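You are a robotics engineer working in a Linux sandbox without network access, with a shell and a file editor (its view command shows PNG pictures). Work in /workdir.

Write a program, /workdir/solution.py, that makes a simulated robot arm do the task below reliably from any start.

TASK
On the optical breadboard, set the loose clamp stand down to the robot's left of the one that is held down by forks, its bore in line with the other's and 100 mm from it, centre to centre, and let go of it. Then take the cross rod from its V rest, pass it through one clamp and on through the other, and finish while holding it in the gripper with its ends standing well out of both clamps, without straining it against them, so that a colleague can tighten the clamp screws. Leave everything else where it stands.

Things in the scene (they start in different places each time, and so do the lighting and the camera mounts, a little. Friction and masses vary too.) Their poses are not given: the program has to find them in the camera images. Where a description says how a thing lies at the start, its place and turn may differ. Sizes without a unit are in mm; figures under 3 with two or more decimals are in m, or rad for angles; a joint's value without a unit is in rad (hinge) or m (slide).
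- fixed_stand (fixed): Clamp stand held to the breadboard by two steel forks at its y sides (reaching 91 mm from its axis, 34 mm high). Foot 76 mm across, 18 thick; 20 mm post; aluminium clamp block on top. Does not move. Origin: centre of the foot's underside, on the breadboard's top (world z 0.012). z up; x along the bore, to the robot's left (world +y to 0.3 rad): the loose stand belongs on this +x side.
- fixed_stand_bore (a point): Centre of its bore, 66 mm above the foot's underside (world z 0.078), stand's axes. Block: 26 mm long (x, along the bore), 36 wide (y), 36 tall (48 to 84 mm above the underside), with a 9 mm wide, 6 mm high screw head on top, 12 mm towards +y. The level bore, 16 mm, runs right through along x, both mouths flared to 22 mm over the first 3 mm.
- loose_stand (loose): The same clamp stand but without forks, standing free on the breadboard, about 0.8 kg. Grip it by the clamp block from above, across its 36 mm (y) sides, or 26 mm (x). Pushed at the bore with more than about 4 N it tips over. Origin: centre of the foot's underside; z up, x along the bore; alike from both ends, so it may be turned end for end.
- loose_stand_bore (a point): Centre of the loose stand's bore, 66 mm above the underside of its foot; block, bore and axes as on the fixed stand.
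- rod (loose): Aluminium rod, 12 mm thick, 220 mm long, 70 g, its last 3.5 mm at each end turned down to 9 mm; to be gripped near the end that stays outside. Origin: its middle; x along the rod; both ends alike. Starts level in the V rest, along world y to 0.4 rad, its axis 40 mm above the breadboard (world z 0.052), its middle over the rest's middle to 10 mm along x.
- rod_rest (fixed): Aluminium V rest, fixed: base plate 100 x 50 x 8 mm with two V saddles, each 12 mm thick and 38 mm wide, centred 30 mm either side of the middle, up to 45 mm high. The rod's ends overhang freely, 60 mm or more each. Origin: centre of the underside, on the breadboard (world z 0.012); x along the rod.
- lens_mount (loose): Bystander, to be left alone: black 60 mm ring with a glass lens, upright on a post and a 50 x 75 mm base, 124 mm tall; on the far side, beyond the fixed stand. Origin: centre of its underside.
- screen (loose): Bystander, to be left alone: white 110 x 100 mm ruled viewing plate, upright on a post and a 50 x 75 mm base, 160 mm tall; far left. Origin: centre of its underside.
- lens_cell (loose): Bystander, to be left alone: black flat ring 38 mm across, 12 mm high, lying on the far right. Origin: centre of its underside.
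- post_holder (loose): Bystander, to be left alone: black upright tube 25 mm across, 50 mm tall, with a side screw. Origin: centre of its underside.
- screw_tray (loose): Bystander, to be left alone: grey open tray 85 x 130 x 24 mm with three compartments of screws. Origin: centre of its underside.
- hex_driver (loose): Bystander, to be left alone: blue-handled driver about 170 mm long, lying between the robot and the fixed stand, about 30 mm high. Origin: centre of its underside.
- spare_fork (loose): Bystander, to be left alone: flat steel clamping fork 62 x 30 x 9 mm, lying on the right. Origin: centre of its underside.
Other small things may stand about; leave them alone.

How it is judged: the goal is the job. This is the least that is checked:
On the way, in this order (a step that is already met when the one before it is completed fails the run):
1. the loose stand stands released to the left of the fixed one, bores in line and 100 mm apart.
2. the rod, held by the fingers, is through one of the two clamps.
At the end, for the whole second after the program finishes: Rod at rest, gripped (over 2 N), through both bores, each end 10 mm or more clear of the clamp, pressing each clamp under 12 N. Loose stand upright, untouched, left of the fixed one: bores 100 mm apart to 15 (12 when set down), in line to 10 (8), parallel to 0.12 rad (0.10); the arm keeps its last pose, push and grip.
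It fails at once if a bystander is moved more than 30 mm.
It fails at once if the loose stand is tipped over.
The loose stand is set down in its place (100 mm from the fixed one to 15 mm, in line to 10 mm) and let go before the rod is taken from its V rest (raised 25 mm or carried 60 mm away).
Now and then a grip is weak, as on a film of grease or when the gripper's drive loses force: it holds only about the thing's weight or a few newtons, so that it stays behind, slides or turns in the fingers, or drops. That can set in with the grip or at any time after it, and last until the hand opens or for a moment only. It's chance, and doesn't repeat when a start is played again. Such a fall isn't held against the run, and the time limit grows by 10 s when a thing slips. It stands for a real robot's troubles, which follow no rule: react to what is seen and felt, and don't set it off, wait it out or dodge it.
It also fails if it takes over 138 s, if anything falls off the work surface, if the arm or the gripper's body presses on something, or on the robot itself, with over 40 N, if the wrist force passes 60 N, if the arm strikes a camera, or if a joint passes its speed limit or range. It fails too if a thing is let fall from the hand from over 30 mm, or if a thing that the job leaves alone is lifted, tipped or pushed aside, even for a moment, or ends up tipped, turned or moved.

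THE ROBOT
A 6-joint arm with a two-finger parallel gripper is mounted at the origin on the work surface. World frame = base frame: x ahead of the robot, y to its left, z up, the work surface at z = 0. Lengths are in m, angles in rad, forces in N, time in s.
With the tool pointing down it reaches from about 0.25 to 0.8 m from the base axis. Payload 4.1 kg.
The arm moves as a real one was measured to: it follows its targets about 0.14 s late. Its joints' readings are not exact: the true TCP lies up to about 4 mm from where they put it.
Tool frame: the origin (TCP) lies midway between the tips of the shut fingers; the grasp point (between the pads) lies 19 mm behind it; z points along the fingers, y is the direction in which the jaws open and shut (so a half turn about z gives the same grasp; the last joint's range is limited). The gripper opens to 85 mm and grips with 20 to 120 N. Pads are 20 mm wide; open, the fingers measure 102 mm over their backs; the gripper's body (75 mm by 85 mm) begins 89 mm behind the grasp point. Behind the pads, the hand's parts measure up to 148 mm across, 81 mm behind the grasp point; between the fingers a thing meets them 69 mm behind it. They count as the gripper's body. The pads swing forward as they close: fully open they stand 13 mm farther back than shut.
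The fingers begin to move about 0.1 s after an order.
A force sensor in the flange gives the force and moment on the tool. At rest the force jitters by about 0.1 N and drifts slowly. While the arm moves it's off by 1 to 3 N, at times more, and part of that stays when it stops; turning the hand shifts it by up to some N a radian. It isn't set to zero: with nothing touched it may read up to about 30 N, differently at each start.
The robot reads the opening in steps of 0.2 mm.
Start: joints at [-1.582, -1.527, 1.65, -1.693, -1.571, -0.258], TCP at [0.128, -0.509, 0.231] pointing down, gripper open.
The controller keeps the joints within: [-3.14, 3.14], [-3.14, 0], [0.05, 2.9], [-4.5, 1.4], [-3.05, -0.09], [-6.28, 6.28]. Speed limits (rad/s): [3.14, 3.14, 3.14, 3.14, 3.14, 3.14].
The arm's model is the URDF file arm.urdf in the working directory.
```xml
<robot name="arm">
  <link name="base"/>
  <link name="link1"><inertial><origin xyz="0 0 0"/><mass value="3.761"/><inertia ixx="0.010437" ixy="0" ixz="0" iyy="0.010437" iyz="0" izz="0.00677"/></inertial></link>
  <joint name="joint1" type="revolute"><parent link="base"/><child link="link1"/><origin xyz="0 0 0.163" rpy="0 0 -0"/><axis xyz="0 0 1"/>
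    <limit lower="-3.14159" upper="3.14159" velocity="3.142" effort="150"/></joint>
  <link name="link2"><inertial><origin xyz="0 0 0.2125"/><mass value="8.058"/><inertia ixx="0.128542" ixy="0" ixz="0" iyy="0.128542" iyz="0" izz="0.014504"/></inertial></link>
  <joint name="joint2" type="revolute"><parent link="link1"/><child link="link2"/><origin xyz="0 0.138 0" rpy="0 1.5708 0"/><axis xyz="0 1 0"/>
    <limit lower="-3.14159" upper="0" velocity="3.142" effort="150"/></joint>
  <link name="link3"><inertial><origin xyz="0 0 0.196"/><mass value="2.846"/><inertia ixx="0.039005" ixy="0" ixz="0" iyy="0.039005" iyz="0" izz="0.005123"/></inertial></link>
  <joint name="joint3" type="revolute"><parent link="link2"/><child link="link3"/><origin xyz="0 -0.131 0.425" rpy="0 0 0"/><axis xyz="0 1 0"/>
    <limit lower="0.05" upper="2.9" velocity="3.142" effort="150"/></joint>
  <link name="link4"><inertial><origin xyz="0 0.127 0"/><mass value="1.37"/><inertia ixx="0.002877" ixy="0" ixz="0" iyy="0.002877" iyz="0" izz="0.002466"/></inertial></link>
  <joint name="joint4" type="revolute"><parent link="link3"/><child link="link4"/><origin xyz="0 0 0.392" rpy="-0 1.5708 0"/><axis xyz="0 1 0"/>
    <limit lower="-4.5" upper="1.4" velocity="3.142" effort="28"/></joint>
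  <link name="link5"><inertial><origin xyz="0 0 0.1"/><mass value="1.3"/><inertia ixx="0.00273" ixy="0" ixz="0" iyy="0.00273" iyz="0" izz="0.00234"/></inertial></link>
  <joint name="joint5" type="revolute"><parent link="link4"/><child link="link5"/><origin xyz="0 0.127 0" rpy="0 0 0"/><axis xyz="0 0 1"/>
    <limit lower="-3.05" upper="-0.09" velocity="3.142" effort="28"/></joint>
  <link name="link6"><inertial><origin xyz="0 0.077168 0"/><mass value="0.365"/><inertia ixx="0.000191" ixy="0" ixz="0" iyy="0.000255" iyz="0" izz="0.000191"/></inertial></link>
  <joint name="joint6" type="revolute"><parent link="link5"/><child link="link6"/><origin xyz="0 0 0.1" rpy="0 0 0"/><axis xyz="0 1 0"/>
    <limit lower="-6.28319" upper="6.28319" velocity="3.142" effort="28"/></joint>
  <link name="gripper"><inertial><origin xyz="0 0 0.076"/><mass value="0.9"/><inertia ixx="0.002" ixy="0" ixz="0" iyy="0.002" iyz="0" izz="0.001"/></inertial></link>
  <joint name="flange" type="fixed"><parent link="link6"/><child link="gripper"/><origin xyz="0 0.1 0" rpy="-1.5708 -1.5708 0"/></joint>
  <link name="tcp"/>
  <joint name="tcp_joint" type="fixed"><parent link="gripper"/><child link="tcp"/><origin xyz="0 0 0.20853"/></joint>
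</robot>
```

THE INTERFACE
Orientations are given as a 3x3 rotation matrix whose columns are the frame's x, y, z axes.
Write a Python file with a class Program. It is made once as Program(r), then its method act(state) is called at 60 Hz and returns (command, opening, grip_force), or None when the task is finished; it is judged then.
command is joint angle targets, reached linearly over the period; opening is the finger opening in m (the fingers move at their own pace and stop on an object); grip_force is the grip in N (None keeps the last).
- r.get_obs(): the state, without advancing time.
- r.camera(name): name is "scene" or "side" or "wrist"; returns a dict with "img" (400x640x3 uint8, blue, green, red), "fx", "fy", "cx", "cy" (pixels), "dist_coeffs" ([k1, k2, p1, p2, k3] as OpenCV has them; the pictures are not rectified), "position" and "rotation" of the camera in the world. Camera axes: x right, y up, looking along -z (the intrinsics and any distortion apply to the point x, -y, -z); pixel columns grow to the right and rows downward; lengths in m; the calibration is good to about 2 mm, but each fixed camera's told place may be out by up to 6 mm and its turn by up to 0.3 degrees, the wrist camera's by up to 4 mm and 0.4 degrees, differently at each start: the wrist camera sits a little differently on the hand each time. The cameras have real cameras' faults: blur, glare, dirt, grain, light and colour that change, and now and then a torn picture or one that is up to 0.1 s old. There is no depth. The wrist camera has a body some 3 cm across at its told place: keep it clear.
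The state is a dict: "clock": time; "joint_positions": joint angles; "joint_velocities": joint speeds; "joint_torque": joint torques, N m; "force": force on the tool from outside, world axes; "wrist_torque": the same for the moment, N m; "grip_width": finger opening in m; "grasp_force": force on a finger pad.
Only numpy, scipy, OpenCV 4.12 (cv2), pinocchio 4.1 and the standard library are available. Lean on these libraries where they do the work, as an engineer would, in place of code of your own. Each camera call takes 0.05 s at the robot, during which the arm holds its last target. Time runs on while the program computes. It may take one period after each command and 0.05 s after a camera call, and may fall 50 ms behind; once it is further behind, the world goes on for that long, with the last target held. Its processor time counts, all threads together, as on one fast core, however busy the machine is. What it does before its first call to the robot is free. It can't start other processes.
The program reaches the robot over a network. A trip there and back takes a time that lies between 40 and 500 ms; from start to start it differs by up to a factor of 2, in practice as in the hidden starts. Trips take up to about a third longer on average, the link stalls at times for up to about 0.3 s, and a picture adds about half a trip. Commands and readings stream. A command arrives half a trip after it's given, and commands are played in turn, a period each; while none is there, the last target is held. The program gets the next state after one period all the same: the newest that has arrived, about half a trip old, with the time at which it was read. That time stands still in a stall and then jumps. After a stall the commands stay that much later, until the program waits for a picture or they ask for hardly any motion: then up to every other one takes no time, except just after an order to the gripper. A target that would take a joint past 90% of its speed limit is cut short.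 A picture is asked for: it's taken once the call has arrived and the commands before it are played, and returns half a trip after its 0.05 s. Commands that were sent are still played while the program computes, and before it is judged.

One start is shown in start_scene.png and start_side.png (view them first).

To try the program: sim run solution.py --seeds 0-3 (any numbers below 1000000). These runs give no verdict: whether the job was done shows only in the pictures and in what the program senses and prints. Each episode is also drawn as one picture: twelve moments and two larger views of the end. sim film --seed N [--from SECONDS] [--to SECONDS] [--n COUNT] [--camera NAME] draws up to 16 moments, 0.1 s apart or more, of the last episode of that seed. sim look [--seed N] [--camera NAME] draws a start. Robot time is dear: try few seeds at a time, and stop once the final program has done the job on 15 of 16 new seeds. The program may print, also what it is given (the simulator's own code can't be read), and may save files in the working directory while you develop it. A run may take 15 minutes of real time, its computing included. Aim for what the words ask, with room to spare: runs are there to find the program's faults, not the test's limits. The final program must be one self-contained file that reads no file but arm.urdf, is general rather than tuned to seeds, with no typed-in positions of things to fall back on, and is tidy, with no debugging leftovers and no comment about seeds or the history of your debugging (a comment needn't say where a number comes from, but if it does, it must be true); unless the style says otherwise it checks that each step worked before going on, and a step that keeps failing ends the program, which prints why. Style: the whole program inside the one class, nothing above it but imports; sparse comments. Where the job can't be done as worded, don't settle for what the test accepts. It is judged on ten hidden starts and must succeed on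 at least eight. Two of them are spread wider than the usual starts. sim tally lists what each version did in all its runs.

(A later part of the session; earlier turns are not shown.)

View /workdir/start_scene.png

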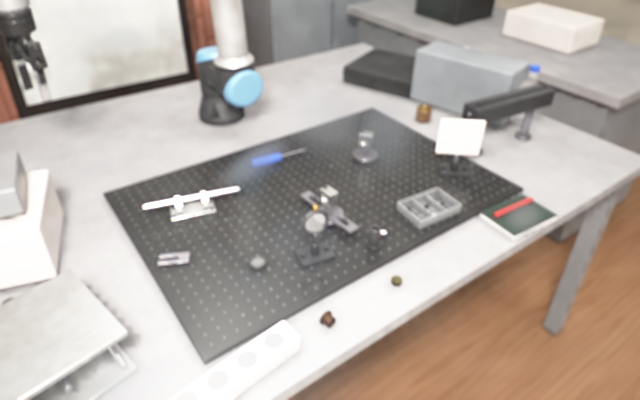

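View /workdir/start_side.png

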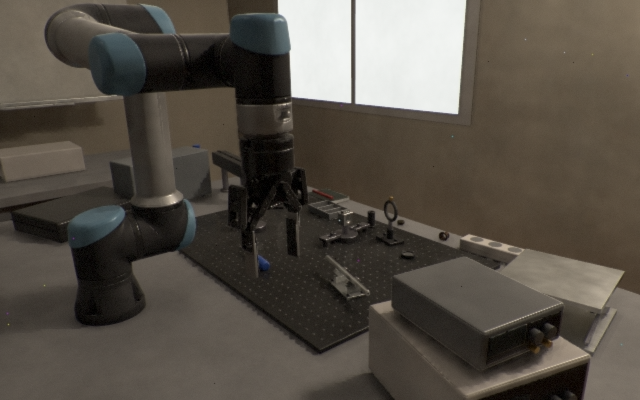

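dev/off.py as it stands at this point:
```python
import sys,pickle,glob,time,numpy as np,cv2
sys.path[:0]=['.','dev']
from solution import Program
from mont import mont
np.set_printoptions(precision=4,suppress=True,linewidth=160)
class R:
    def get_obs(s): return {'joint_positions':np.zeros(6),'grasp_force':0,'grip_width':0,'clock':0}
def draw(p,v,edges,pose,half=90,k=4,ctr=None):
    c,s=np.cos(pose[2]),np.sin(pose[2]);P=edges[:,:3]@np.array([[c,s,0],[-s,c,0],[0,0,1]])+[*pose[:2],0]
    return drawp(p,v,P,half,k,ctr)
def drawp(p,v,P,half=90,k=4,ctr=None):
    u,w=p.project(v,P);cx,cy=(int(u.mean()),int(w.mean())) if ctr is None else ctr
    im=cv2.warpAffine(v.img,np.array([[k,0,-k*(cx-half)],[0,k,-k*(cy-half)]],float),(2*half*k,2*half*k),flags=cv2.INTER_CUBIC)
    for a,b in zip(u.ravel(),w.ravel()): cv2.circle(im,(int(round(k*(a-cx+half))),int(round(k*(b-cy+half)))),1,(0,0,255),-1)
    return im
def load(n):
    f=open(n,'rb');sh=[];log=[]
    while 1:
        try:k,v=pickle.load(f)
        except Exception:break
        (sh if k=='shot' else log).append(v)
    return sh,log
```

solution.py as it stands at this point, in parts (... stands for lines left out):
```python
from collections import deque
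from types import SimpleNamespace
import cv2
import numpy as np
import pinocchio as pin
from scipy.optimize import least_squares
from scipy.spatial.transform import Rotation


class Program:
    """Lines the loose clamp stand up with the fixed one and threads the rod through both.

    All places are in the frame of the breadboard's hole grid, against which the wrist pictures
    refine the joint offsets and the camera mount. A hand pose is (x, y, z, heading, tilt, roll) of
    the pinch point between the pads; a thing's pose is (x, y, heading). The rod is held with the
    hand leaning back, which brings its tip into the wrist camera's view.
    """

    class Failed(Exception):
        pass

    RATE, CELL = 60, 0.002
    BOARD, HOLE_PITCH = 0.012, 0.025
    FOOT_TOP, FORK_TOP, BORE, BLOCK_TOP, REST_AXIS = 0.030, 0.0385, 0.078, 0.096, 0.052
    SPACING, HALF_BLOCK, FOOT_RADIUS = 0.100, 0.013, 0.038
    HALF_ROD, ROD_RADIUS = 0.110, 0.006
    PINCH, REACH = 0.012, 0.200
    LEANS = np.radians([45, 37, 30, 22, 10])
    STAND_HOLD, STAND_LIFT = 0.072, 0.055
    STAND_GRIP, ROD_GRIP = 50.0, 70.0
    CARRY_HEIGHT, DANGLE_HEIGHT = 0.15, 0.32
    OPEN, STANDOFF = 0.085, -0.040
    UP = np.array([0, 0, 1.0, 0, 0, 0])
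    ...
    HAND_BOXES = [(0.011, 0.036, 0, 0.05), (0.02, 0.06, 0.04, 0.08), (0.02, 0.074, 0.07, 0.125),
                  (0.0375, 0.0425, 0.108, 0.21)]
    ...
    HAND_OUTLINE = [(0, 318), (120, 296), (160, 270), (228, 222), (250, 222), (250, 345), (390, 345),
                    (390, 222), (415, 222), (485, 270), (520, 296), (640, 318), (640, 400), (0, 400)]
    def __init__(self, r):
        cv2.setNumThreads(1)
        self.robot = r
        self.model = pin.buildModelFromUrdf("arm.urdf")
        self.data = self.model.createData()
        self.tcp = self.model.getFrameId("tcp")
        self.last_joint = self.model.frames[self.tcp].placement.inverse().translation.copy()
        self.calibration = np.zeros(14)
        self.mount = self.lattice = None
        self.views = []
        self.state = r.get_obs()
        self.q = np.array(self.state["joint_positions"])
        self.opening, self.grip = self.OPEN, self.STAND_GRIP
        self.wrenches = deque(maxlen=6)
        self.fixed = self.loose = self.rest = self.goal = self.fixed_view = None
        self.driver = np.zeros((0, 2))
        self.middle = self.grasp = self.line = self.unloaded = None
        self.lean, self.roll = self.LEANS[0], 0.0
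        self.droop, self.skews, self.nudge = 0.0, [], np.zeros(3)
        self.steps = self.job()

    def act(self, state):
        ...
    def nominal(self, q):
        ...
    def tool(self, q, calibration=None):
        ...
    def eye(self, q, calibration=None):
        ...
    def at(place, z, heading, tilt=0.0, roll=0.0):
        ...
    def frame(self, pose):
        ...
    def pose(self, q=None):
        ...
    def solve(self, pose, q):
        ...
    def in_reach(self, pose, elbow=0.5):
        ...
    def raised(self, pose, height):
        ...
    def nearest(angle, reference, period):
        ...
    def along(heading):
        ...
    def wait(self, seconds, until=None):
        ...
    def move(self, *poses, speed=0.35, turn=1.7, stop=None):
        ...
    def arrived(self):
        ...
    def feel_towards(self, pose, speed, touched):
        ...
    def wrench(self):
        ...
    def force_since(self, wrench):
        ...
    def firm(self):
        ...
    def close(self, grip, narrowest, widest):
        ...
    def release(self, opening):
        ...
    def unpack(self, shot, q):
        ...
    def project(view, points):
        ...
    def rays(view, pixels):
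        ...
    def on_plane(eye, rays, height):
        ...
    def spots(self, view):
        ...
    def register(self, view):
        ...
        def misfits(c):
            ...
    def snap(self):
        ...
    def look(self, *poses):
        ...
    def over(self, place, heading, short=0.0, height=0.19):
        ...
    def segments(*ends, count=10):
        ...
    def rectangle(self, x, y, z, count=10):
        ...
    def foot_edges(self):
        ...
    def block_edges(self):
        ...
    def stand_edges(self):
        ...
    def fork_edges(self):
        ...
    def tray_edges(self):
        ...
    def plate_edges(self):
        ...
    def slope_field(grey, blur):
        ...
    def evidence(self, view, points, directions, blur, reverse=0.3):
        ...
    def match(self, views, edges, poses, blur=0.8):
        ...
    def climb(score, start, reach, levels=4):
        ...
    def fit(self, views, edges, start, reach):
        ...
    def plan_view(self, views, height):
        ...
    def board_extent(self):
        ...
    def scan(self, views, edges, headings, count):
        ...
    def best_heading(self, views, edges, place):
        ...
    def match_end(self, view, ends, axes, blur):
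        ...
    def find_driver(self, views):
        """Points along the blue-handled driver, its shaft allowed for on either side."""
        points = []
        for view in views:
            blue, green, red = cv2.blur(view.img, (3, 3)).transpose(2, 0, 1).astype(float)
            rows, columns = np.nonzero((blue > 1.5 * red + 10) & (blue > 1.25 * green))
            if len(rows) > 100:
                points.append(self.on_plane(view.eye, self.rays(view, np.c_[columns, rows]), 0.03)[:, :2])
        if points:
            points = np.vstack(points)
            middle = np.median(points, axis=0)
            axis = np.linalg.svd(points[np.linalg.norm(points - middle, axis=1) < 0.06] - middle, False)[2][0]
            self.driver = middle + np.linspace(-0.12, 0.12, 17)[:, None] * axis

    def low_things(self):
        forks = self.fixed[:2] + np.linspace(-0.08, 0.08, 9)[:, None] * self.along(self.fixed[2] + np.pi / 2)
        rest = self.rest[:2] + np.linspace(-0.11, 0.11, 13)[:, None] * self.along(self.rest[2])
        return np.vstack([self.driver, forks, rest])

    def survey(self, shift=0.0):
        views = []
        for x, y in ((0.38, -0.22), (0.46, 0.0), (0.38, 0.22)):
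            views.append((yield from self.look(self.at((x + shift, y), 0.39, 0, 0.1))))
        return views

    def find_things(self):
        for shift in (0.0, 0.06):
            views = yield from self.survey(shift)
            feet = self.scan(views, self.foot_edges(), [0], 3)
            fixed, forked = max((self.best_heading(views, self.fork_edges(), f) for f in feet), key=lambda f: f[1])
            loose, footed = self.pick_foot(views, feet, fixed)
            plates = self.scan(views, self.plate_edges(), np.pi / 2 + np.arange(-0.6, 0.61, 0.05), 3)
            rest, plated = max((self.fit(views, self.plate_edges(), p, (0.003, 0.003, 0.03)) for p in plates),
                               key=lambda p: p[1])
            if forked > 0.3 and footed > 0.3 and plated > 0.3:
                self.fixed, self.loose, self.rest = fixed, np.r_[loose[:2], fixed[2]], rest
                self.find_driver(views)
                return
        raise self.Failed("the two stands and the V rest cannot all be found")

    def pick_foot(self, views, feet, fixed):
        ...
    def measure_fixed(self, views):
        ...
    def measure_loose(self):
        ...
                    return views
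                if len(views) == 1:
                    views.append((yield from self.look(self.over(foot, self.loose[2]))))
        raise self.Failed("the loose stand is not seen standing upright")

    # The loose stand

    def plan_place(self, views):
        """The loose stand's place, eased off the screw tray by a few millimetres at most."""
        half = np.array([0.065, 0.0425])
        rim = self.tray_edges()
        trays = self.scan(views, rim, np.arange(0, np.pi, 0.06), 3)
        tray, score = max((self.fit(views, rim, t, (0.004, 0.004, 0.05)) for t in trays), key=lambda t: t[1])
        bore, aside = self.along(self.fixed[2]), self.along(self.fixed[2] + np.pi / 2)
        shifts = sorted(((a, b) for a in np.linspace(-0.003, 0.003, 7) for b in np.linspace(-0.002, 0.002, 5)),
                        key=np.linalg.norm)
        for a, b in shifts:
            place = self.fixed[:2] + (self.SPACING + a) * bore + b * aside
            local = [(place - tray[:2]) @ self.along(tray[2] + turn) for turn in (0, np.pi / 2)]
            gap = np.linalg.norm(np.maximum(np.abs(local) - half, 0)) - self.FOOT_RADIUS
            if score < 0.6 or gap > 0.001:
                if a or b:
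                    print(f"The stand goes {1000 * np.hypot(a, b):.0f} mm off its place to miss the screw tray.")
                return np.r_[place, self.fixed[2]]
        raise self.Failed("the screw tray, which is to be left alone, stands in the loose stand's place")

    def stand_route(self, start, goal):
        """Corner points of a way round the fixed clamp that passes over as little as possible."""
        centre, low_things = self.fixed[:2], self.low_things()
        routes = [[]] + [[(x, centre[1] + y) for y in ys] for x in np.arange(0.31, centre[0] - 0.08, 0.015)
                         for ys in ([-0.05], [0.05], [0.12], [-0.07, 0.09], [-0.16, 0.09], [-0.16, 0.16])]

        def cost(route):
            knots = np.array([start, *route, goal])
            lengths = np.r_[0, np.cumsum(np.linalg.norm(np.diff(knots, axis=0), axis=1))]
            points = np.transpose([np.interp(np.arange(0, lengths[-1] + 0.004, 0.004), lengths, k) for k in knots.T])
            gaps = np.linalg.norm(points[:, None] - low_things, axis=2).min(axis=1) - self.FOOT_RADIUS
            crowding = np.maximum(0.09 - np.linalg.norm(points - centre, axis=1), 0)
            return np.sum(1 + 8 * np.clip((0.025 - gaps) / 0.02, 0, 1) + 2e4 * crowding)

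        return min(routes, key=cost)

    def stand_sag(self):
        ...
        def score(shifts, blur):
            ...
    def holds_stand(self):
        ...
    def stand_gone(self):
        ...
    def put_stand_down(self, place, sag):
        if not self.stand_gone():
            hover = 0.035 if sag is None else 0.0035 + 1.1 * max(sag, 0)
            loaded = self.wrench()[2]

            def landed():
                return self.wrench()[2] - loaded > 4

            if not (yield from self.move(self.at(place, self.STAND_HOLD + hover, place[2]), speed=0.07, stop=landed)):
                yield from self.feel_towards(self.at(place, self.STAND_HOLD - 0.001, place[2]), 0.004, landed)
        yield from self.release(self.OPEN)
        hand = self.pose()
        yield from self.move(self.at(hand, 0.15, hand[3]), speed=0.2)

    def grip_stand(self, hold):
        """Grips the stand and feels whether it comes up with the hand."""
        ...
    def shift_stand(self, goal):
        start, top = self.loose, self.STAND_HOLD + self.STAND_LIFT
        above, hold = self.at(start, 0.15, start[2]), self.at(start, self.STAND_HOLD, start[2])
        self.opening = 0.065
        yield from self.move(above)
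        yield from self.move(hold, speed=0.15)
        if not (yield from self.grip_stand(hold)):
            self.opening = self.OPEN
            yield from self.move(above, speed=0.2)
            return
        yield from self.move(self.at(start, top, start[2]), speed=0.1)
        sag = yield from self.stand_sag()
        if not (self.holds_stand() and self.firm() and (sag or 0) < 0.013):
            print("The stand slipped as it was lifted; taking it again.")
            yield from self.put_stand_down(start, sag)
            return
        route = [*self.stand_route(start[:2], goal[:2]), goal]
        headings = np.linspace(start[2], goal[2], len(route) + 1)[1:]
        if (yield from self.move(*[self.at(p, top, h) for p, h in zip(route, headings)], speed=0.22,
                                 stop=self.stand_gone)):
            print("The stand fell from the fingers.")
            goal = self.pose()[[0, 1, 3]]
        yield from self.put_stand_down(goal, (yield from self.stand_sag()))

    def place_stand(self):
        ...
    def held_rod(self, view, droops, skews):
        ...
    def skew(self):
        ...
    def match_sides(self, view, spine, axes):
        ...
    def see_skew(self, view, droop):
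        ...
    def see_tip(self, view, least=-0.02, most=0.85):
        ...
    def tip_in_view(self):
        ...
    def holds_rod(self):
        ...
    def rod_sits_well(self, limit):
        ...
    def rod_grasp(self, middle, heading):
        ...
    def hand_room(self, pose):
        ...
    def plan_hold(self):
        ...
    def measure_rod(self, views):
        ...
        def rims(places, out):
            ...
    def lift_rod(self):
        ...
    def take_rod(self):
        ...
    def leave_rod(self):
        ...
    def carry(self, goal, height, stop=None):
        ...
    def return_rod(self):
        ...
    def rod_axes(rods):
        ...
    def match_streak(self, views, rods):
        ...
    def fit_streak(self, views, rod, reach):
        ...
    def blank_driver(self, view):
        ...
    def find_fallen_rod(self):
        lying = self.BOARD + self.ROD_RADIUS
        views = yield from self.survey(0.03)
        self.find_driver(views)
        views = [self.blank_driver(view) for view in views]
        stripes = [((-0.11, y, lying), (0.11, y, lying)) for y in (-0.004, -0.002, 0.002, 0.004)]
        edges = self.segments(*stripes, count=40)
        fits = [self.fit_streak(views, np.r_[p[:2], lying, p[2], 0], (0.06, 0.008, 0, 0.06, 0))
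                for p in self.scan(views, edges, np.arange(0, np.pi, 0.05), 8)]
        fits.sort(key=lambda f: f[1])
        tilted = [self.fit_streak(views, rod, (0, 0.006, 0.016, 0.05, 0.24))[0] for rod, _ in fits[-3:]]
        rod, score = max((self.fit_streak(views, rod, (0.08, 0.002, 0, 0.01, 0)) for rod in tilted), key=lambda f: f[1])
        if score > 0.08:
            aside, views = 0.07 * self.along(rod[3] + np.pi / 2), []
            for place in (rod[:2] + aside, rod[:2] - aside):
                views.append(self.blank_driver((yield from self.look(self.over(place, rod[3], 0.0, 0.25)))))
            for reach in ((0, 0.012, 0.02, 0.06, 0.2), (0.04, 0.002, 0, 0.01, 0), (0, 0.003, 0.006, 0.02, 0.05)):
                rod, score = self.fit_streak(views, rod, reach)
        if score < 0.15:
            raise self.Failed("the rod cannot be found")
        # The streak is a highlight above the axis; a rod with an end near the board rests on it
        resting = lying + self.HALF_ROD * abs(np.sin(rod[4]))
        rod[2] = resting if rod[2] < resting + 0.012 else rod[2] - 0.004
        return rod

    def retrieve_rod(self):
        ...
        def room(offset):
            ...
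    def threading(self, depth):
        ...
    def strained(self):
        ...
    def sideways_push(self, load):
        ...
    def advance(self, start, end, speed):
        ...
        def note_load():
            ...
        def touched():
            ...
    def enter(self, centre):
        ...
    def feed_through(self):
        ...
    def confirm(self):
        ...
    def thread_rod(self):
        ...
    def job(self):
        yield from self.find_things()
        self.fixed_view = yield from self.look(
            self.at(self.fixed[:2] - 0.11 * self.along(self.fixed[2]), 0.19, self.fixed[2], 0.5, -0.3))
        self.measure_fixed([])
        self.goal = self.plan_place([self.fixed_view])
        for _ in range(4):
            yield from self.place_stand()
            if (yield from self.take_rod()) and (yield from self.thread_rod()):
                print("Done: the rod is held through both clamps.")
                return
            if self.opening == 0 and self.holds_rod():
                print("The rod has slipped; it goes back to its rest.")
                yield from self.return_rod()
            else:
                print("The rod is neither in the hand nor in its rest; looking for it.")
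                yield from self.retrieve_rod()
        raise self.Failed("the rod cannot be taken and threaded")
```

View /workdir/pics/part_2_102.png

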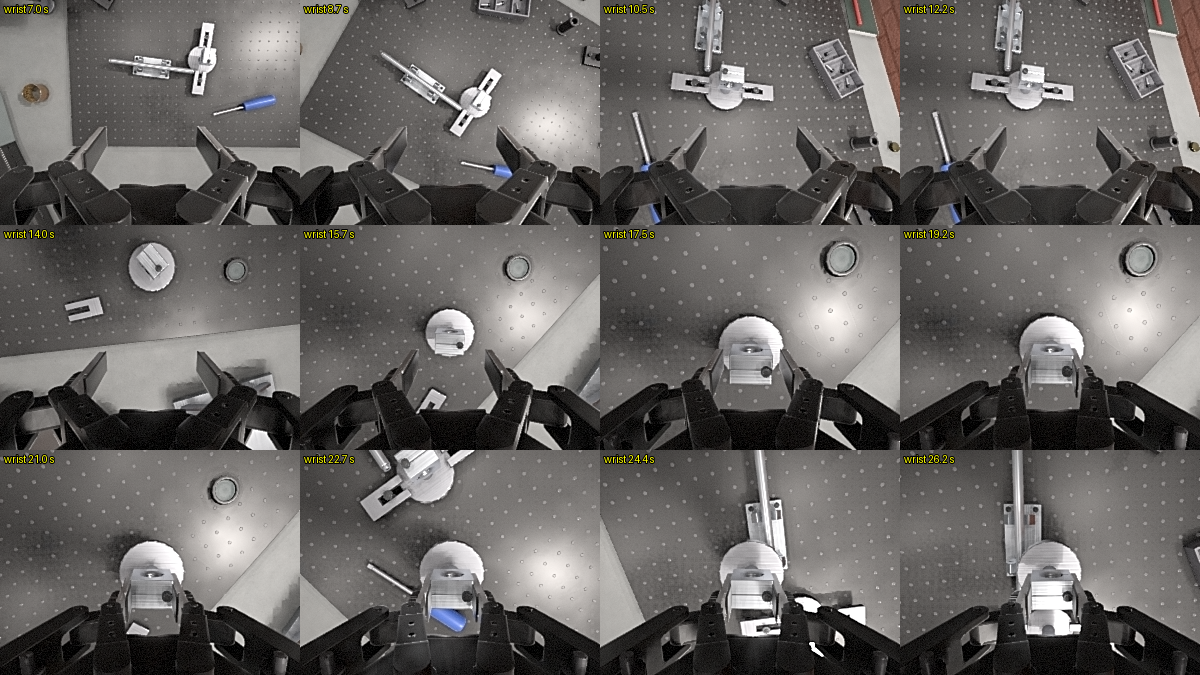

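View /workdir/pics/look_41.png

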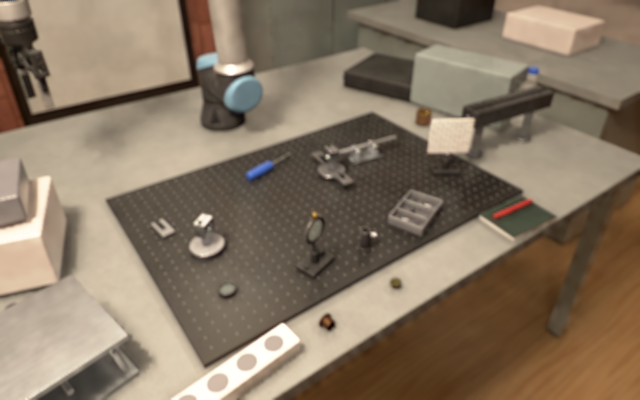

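```bash
cd /workdir && rm -f /tmp/looks.txt; for s in $(seq 200 247); do echo "$s $(sim look --seed $s --camera scene | awk '{print $2}')" >> /tmp/looks.txt; done; python3 - <<'EOF'
import cv2,numpy as np
L=[l.split() for l in open('/tmp/looks.txt')]
ims=[]
for s,f in L:
    im=cv2.imread(f)[90:330,130:530].copy()
    cv2.putText(im,s,(5,20),0,0.7,(0,255,255),2);ims.append(im)
for k in range(3):
    b=ims[16*k:16*k+16]
    cv2.imwrite(f'/tmp/m{k}.png',np.vstack([np.hstack(b[4*i:4*i+4]) for i in range(4)]))
EOF
```

View /tmp/m0.png

View /tmp/m1.png

View /tmp/m2.png

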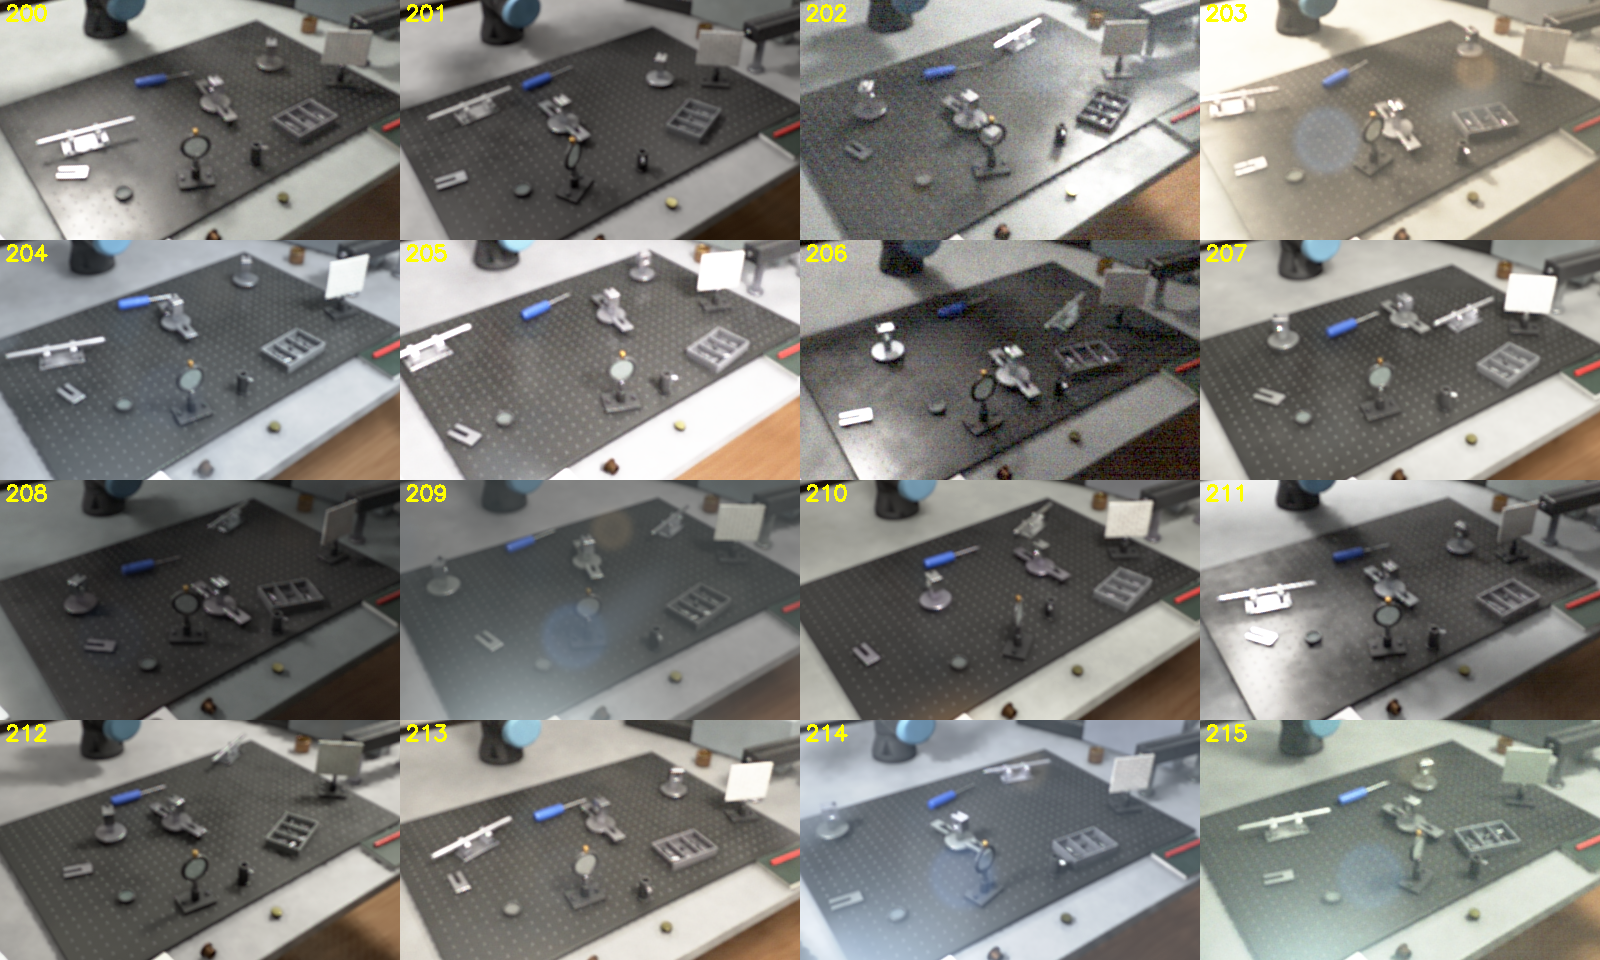

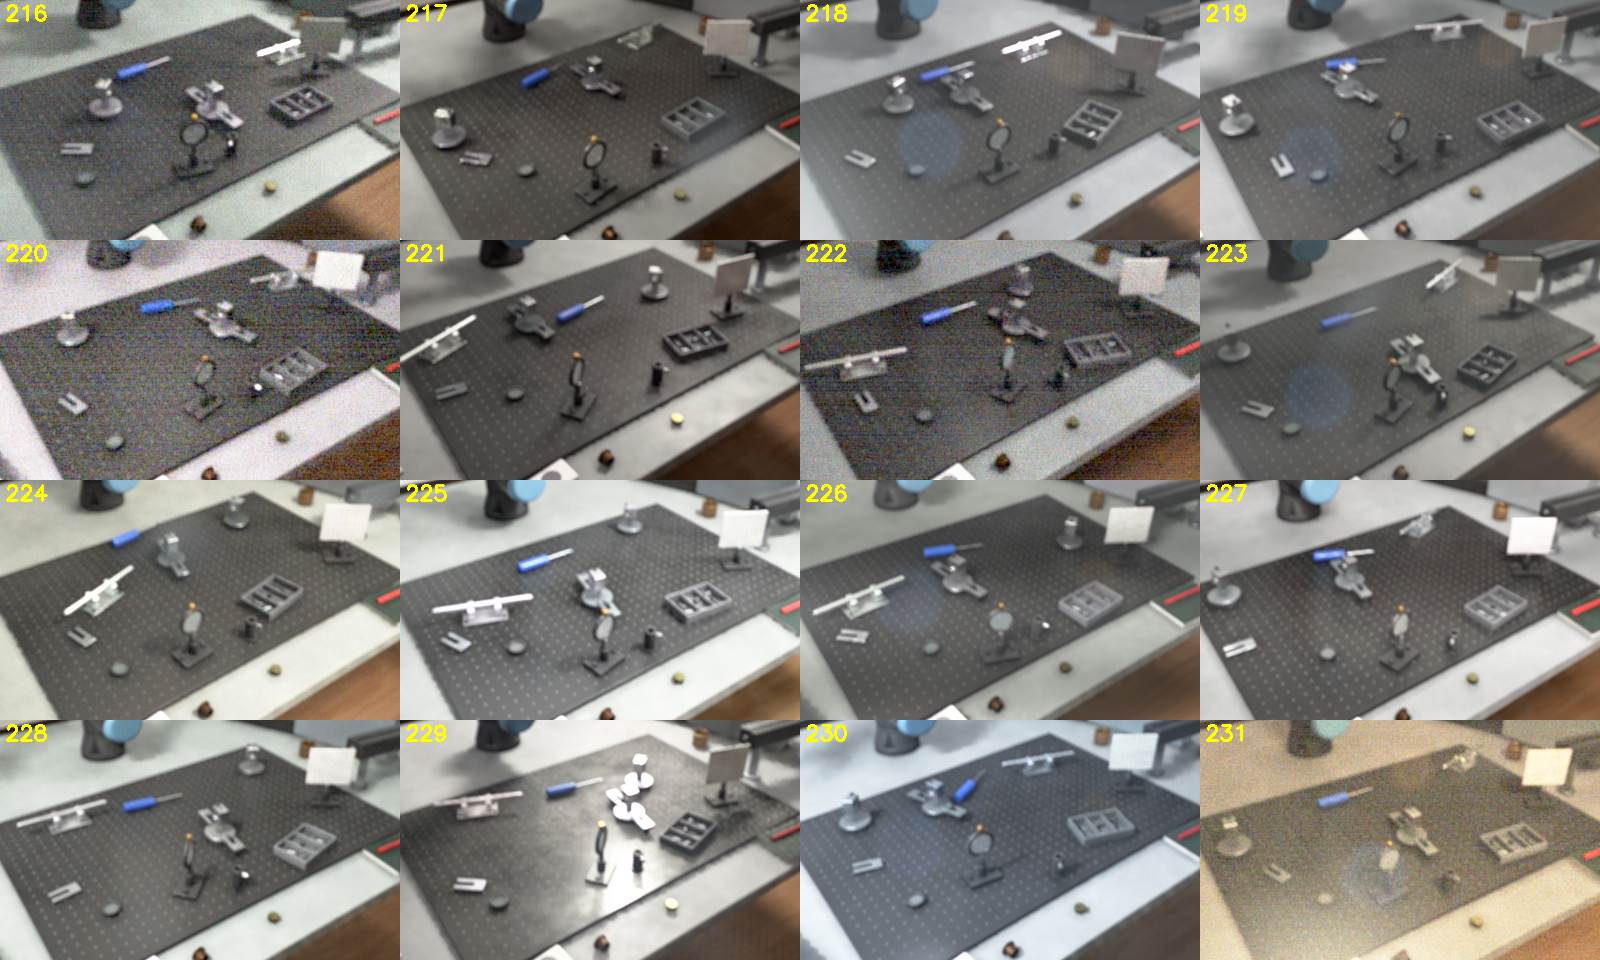

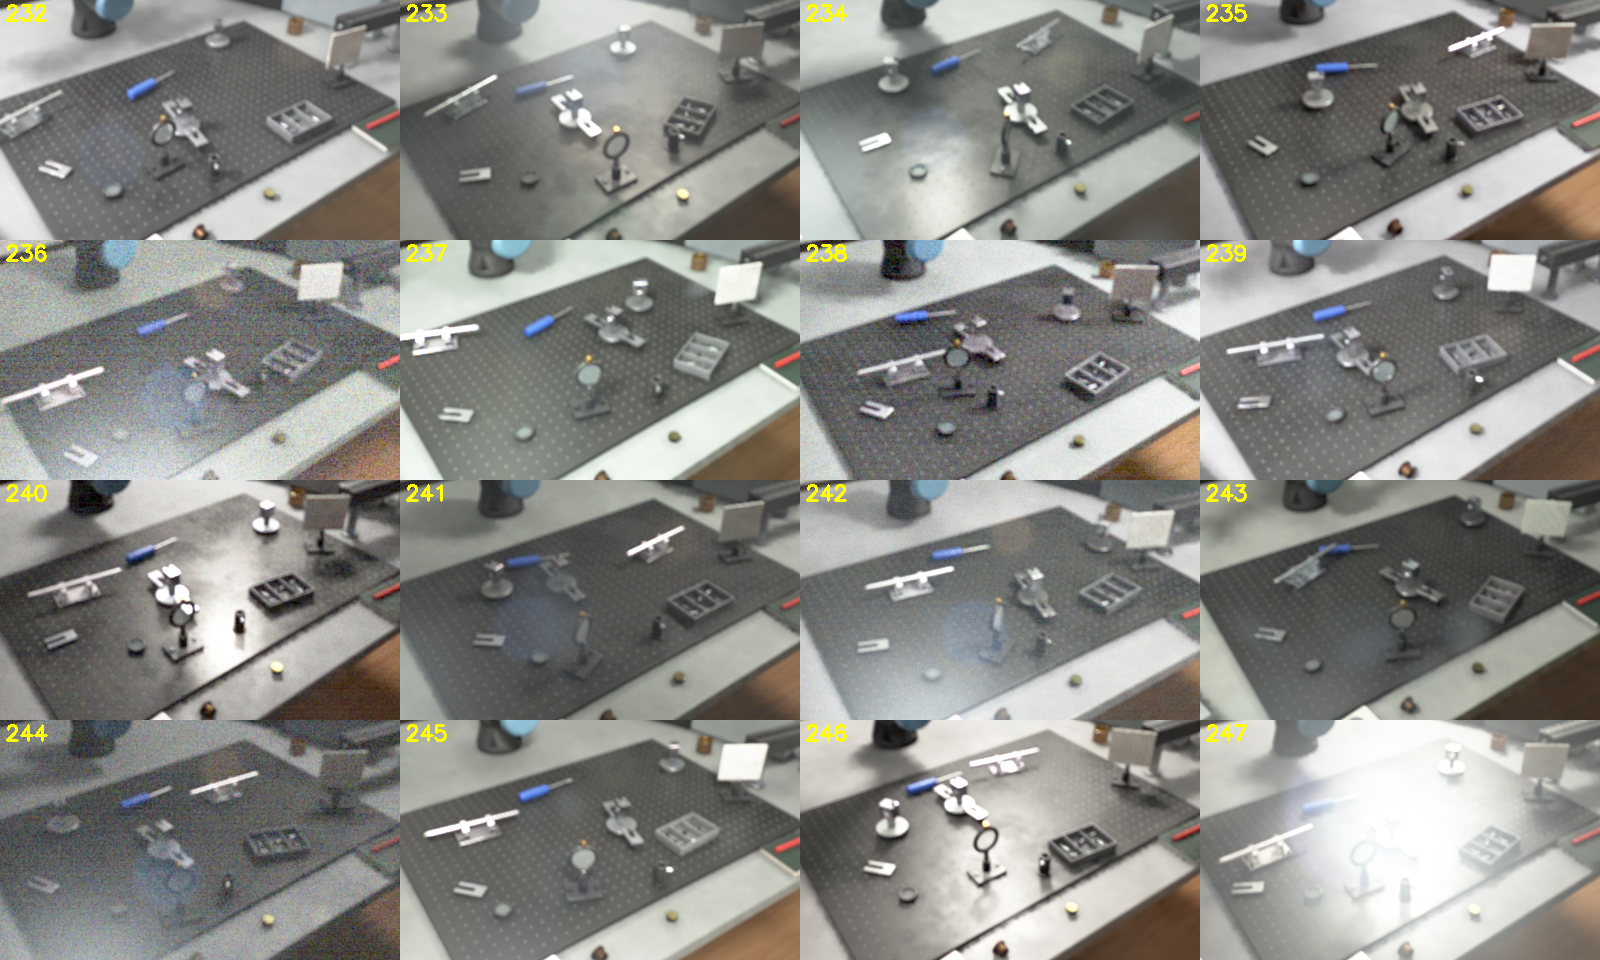

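```bash
cd /workdir && ls -lt data/r_*.pkl | head -20 && cat > dev/drv.py <<'EOF'
from off import *
def setup(n,k=4):
    sh,log=load(n);p=Program(R());vs=[]
    for s in sh[:k]:
        v=p.unpack(s,s['q']);p.register(v);vs.append(v)
    return p,vs
if __name__=='__main__':
    ims=[]
    for n in sorted(glob.glob('data/r_*.pkl'))[-12:]:
        p,vs=setup(n)
        p.find_driver(vs[:3])
        m=p.driver[8];ax=(p.driver[9]-m)/0.015; ax*=np.sign(ax[1])
        a,b=np.meshgrid(np.arange(-.08,.16,.0004),np.arange(-.025,.025,.0004))
        P=np.dstack([m[0]+a*ax[0]-b*ax[1],m[1]+a*ax[1]+b*ax[0],0*a+0.026])
        row=[]
        for v in (vs[1],vs[3]):
            im=cv2.remap(v.img,*p.project(v,P),cv2.INTER_CUBIC)
            for t in range(0,600,25): cv2.line(im,(t,0),(t,12 if t%125!=75 else 24),(0,0,255),1)
            row.append(im)
        ims.append(np.hstack(row))
    cv2.imwrite('/tmp/d.png',np.vstack(ims))
EOF
PYTHONPATH=dev python3 dev/drv.py
```

View /tmp/d.png

```text
-rw-r--r-- 1 agent agent 14647932 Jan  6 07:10 data/r_219263553327.pkl
-rw-r--r-- 1 agent agent 16595478 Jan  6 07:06 data/r_219029522889.pkl
-rw-r--r-- 1 agent agent  3410820 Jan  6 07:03 data/r_218996139136.pkl
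-rw-r--r-- 1 agent agent 21284865 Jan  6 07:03 data/r_218770929558.pkl
-rw-r--r-- 1 agent agent 33840819 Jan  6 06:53 data/r_218092654915.pkl
-rw-r--r-- 1 agent agent  7053156 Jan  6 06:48 data/r_218030921476.pkl
-rw-r--r-- 1 agent agent 16982754 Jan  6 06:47 data/r_217855913478.pkl
-rw-r--r-- 1 agent agent 30082371 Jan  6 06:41 data/r_217439135919.pkl
-rw-r--r-- 1 agent agent 28027209 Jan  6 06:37 data/r_217176690811.pkl
-rw-r--r-- 1 agent agent 24400449 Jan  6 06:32 data/r_216948631660.pkl
-rw-r--r-- 1 agent agent  8670066 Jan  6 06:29 data/r_216889070593.pkl
-rw-r--r-- 1 agent agent 24161853 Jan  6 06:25 data/r_216535149388.pkl
-rw-r--r-- 1 agent agent 18948627 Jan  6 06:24 data/r_216535042547.pkl
-rw-r--r-- 1 agent agent 16286082 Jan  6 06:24 data/r_216535042526.pkl
-rw-r--r-- 1 agent agent 16230858 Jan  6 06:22 data/r_216392277138.pkl
-rw-r--r-- 1 agent agent 19490793 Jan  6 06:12 data/r_215861462979.pkl
-rw-r--r-- 1 agent agent 16231485 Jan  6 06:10 data/r_215747011490.pkl
-rw-r--r-- 1 agent agent 19074944 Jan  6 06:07 data/r_215664282.pkl
-rw-r--r-- 1 agent agent  8143509 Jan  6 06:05 data/r_215539330.pkl
-rw-r--r-- 1 agent agent  8153246 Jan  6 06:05 data/r_215535546.pkl
Traceback (most recent call last):
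  File "/workdir/dev/drv.py", line 1, in <module>
    from off import *
  File "/workdir/dev/off.py", line 1, in <module>
    import sys,pickle,glob,time,numpy as np,cv2
ModuleNotFoundError: No module named 'cv2'
```

```text
The path /tmp/d.png does not exist. Please provide a valid path.
```

```bash
cd /workdir && python3 dev/drv.py
```

View /tmp/d.png

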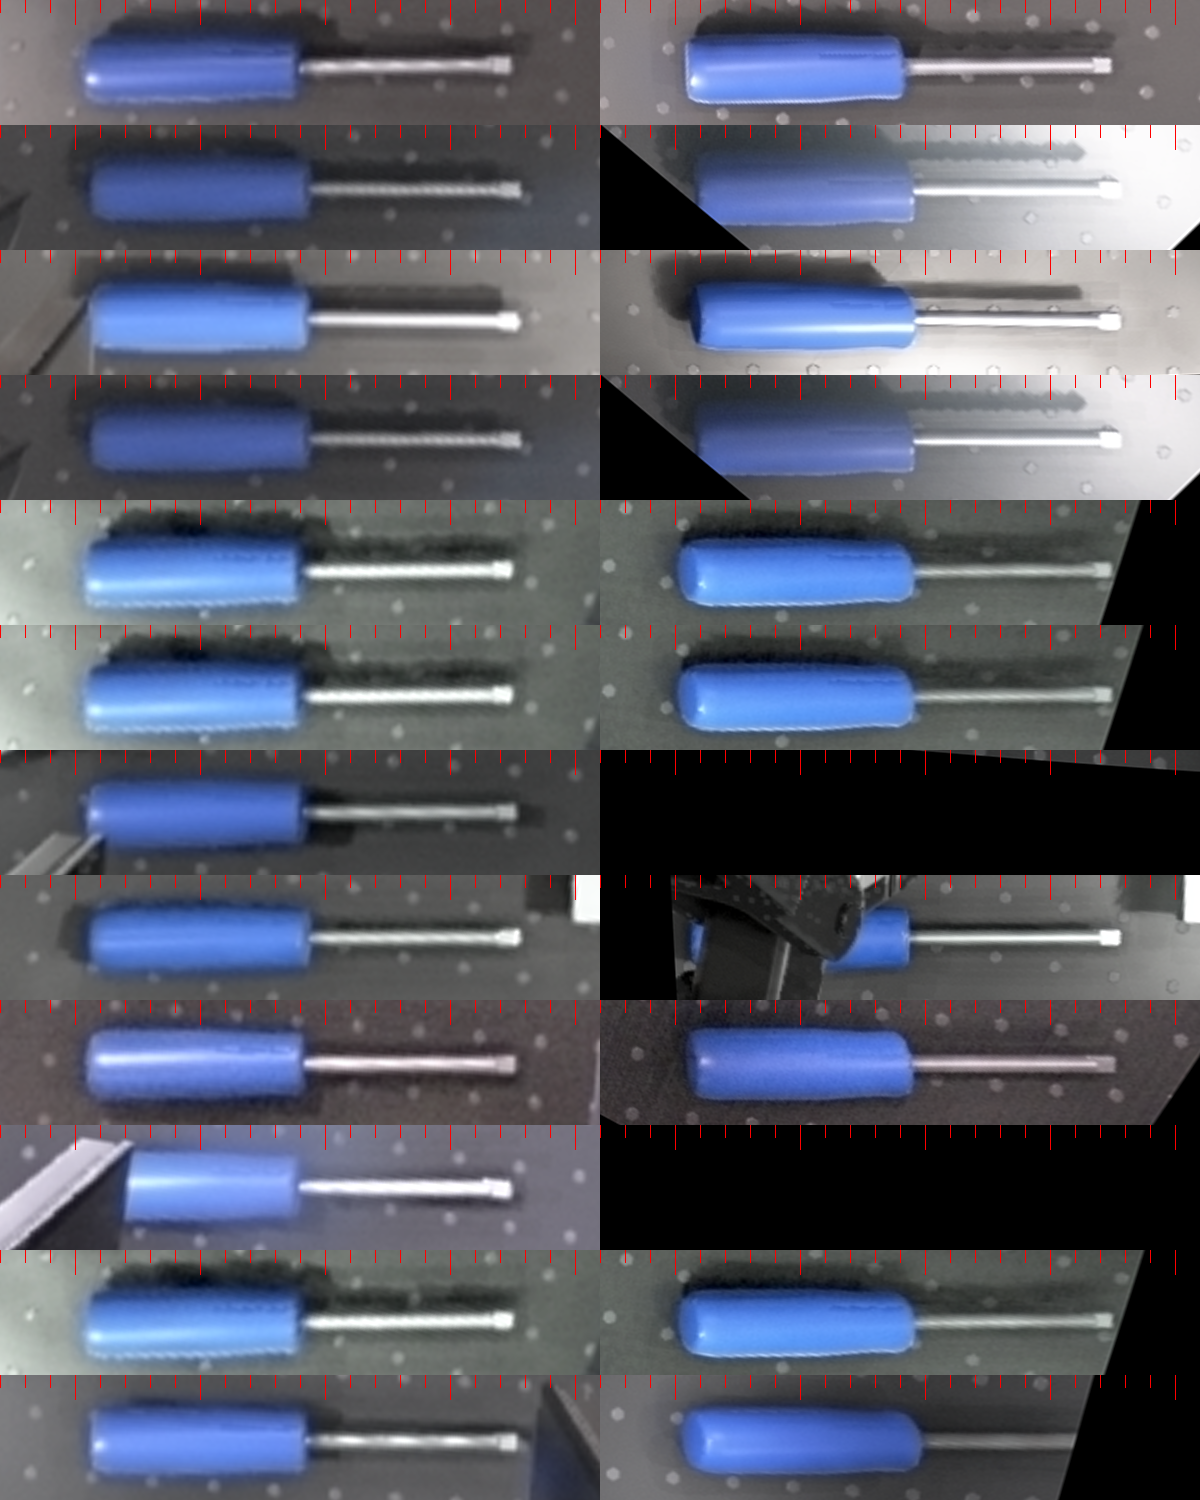

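```bash
cd /workdir && python3 - <<'EOF'
s=open('solution.py').read()
def rep(a,b):
    global s
    assert s.count(a)==1,(a,s.count(a))
    s=s.replace(a,b)
rep('''    the pinch point between the pads; a thing's pose is (x, y, heading). The rod is held with the
    hand leaning back, which brings its tip into the wrist camera's view.
''','''    the pinch point between the pads; a thing's pose is (x, y, heading), and its outline is that pose
    with half its length and width. The rod is held with the hand leaning back, which brings its tip
    into the wrist camera's view.
''')
rep('''        self.driver = np.zeros((0, 2))
''','''        self.driver, self.outlines = np.zeros((0, 2)), {}
''')
rep('''        """Points along the blue-handled driver, its shaft allowed for on either side."""
''','''        """Notes the blue-handled driver's outline, and points along its axis to either side of the handle."""
''')
rep('''            self.driver = middle + np.linspace(-0.12, 0.12, 17)[:, None] * axis
''','''            self.driver = middle + np.linspace(-0.12, 0.12, 17)[:, None] * axis
            heading, edges = np.arctan2(axis[1], axis[0]), self.rectangle(0.042, 0.003, 0.026)
            shafts = [self.fit(views, edges, np.r_[middle + side * axis, heading], (0.002, 0.002, 0.03))
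                      for side in (0.085, -0.085)]
            self.outlines["hex driver's handle"] = np.r_[middle, heading, 0.044, 0.013]
            self.outlines["hex driver's shaft"] = np.r_[max(shafts, key=lambda s: s[1])[0], 0.042, 0.003]

    def find_tray(self, views):
        rim = self.tray_edges()
        trays = self.scan(views, rim, np.arange(0, np.pi, 0.06), 3)
        tray, score = max((self.fit(views, rim, t, (0.004, 0.004, 0.05)) for t in trays), key=lambda t: t[1])
        if score > 0.6:
            self.outlines["screw tray"] = np.r_[tray, 0.065, 0.0425]
''')
rep('''                self.find_driver(views)
                return
''','''                self.outlines["V rest"] = np.r_[rest, 0.05, 0.025]
                if not self.measure_rod(views):
                    self.middle = rest
                self.find_driver(views)
                return
''')
a=s.index('    def plan_place(self, views):'); b=s.index('    def stand_route(')
s=s[:a]+'''    def offset_from(self, outline, place):
        axes = np.array([self.along(outline[2]), self.along(outline[2] + np.pi / 2)])
        local = axes @ (place[:2] - outline[:2])
        return (local - np.clip(local, -outline[3:], outline[3:])) @ axes

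    def offset_from_rod(self, place):
        return self.offset_from(np.r_[self.middle[:2], self.rest[2], self.HALF_ROD, self.ROD_RADIUS], place)

    def in_the_way(self, place):
        """What keeps the stand from this place. The rod may overhang the foot but must clear the block."""
        names = [name for name, outline in self.outlines.items()
                 if np.linalg.norm(self.offset_from(outline, place)) < self.FOOT_RADIUS + 0.001]
        return names + ["rod"] * bool(np.linalg.norm(self.offset_from_rod(place)) < 0.024)

    def plan_place(self):
        """The loose stand's place, eased off its neighbours by a few millimetres at most."""
        bore, aside = self.along(self.fixed[2]), self.along(self.fixed[2] + np.pi / 2)
        exact = self.fixed[:2] + self.SPACING * bore
        shifts = [a * bore + b * aside for a in np.linspace(-0.003, 0.003, 7) for b in np.linspace(-0.002, 0.002, 5)]
        names = " and the ".join(self.in_the_way(exact))
        for shift in sorted(shifts, key=np.linalg.norm):
            if not self.in_the_way(exact + shift):
                if names:
                    print(f"The stand goes {1000 * np.linalg.norm(shift):.0f} mm off its place to miss the {names}.")
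                return np.r_[exact + shift, self.fixed[2]]
        raise self.Failed(f"the job cannot be done: the loose stand's place is taken by the {names}")

    def clear_of_rod(self, place):
        """The nearest stand pose at which the foot passes the rod on its way up or down."""
        away = self.offset_from_rod(place)
        distance = np.linalg.norm(away)
        return np.r_[place[:2] + away * max((self.FOOT_RADIUS + 0.005) / distance - 1, 0), place[2]]

'''+s[b:]
rep('''            if not (yield from self.move(self.at(place, self.STAND_HOLD + hover, place[2]), speed=0.07, stop=landed)):
                yield from self.feel_towards(self.at(place, self.STAND_HOLD - 0.001, place[2]), 0.004, landed)
''','''            for spot, speed in ((self.clear_of_rod(place), 0.07), (place, 0.03)):
                if (yield from self.move(self.at(spot, self.STAND_HOLD + hover, place[2]), speed=speed, stop=landed)):
                    break
            else:
                yield from self.feel_towards(self.at(place, self.STAND_HOLD - 0.001, place[2]), 0.004, landed)
''')
rep('''        yield from self.move(self.at(start, top, start[2]), speed=0.1)
        sag =''','''        way_out = self.clear_of_rod(start)
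        yield from self.move(self.at(way_out, self.STAND_HOLD + 0.006, start[2]), self.at(way_out, top, start[2]),
                             speed=0.1)
        sag =''')
rep('''        route = [*self.stand_route(start[:2], goal[:2]), goal]
''','''        way_in = self.clear_of_rod(goal)
        route = [*self.stand_route(way_out[:2], way_in[:2]), way_in]
''')
rep('''        self.goal = self.plan_place([self.fixed_view])
''','''        self.find_tray([self.fixed_view])
        self.goal = self.plan_place()
''')
open('solution.py','w').write(s)
EOF
awk 'length>120{print FILENAME": "FNR}' solution.py
cat > dev/plc.py <<'EOF'
from off import *
seen=set()
for n in sorted(glob.glob('data/r_*.pkl')):
    sh,log=load(n)
    if len(sh)<4: continue
    p=Program(R());vs=[]
    for s in sh[:4]:
        v=p.unpack(s,s['q']);p.register(v);vs.append(v)
    def survey(shift=0):
        return vs[:3]
        yield
    p.survey=survey
    try:
        t=time.process_time();list(p.find_things());t=time.process_time()-t
        key=tuple(np.round(p.fixed[:2],2))
        if key in seen: continue
        seen.add(key)
        p.fixed_view=vs[3];p.measure_fixed([]);p.find_tray([vs[3]])
        ok=p.measure_rod(vs[:3]);m=p.middle.copy()
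        sft=p.outlines["hex driver's shaft"][:2]-p.outlines["hex driver's handle"][:2]
        print(n,'t%.2f'%t,p.fixed,p.rest,ok,(m[:2]-p.rest[:2])@p.along(p.rest[2]),sft)
        g=p.plan_place();print('   ',{k:round(np.linalg.norm(p.offset_from(o,g))-.038,3) for k,o in p.outlines.items()},p.clear_of_rod(g)-g)
    except Program.Failed as e: print('   ',e)
EOF
python3 dev/plc.py
```

```text
data/r_215747011490.pkl t1.49 [ 0.5566 -0.0073  1.84  ] [0.4614 0.3394 1.6037] True 0.006000000000000034 [-0.0036  0.0855]
    {'V rest': np.float64(0.168), "hex driver's handle": np.float64(0.145), "hex driver's shaft": np.float64(0.101), 'screw tray': np.float64(0.169)} [0. 0. 0.]
data/r_215861462979.pkl t1.41 [0.4773 0.1447 1.4417] [ 0.4847 -0.1438  1.3568] True 0.00950000000000004 [0.0148 0.0858]
    {'V rest': np.float64(0.296), "hex driver's handle": np.float64(0.261), "hex driver's shaft": np.float64(0.18), 'screw tray': np.float64(0.102)} [0. 0. 0.]
data/r_216535042526.pkl t1.42 [ 0.6468 -0.108   1.4969] [ 0.4369 -0.3329  1.853 ] True 0.01025000000000003 [-0.0066  0.0859]
    {'V rest': np.float64(0.302), "hex driver's handle": np.float64(0.232), "hex driver's shaft": np.float64(0.251)} [0. 0. 0.]
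data/r_216535042547.pkl t1.34 [0.4993 0.0284 1.4073] [0.4759 0.3238 1.3908] True -0.000999999999999988 [0.0073 0.0819]
    {'V rest': np.float64(0.107), "hex driver's handle": np.float64(0.151), "hex driver's shaft": np.float64(0.109), 'screw tray': np.float64(0.175)} [0. 0. 0.]
data/r_216535149388.pkl t1.21 [0.5214 0.0232 1.7451] [ 0.3279 -0.3522  1.3776] False -0.006749999999999961 [0.0062 0.0828]
    {'V rest': np.float64(0.415), "hex driver's handle": np.float64(0.129), "hex driver's shaft": np.float64(0.08), 'screw tray': np.float64(0.175)} [0. 0. 0.]
data/r_216889070593.pkl t1.36 [ 0.6257 -0.0607  1.736 ] [ 0.4237 -0.27    1.2214] True 0.006750000000000054 [0.0286 0.0815]
    {'V rest': np.float64(0.268), "hex driver's handle": np.float64(0.144), "hex driver's shaft": np.float64(0.107), 'screw tray': np.float64(0.098)} [0. 0. 0.]
data/r_216948631660.pkl t1.37 [ 0.5826 -0.0747  1.3593] [0.4281 0.3272 1.4402] True 0.005000000000000059 [-0.0025  0.0859]
    {'V rest': np.float64(0.258), "hex driver's handle": np.float64(0.18), "hex driver's shaft": np.float64(0.184)} [0. 0. 0.]
data/r_217439135919.pkl t1.45 [ 0.446  -0.1145  1.2885] [ 0.4837 -0.2851  1.5797] True -0.0042499999999999856 [0.0209 0.0812]
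    {'V rest': np.float64(0.179), "hex driver's handle": np.float64(0.086), "hex driver's shaft": np.float64(0.098)} [0. 0. 0.]
data/r_218030921476.pkl t1.29 [ 0.6597 -0.0171  1.3781] [0.54   0.1733 1.6057] True -0.004749999999999977 [0.0064 0.0847]
    the job cannot be done: the loose stand's place is taken by the screw tray
data/r_218092654915.pkl t1.34 [0.5528 0.0368 1.4277] [0.4633 0.2232 1.8218] True -0.0009999999999999896 [0.0142 0.0854]
    {'V rest': np.float64(0.043), "hex driver's handle": np.float64(0.199), "hex driver's shaft": np.float64(0.128), 'screw tray': np.float64(0.111)} [0. 0. 0.]
data/r_218770929558.pkl t1.45 [ 0.5451 -0.0174  1.7852] [ 0.5078 -0.3556  1.2193] True 0.0052500000000000385 [0.007 0.084]
    {'V rest': np.float64(0.343), "hex driver's handle": np.float64(0.125), "hex driver's shaft": np.float64(0.11), 'screw tray': np.float64(0.15)} [0. 0. 0.]
data/r_218996139136.pkl t1.42 [0.6663 0.1359 1.2958] [ 0.4902 -0.1825  1.8444] True 0.008750000000000023 [0.0127 0.0813]
    the job cannot be done: the loose stand's place is taken by the screw tray
data/r_219263553327.pkl t1.42 [ 0.4957 -0.0767  1.4808] [0.402  0.2987 1.7279] True 0.004500000000000011 [0.0043 0.0855]
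    {'V rest': np.float64(0.203), "hex driver's handle": np.float64(0.1), "hex driver's shaft": np.float64(0.111), 'screw tray': np.float64(0.173)} [0. 0. 0.]
```

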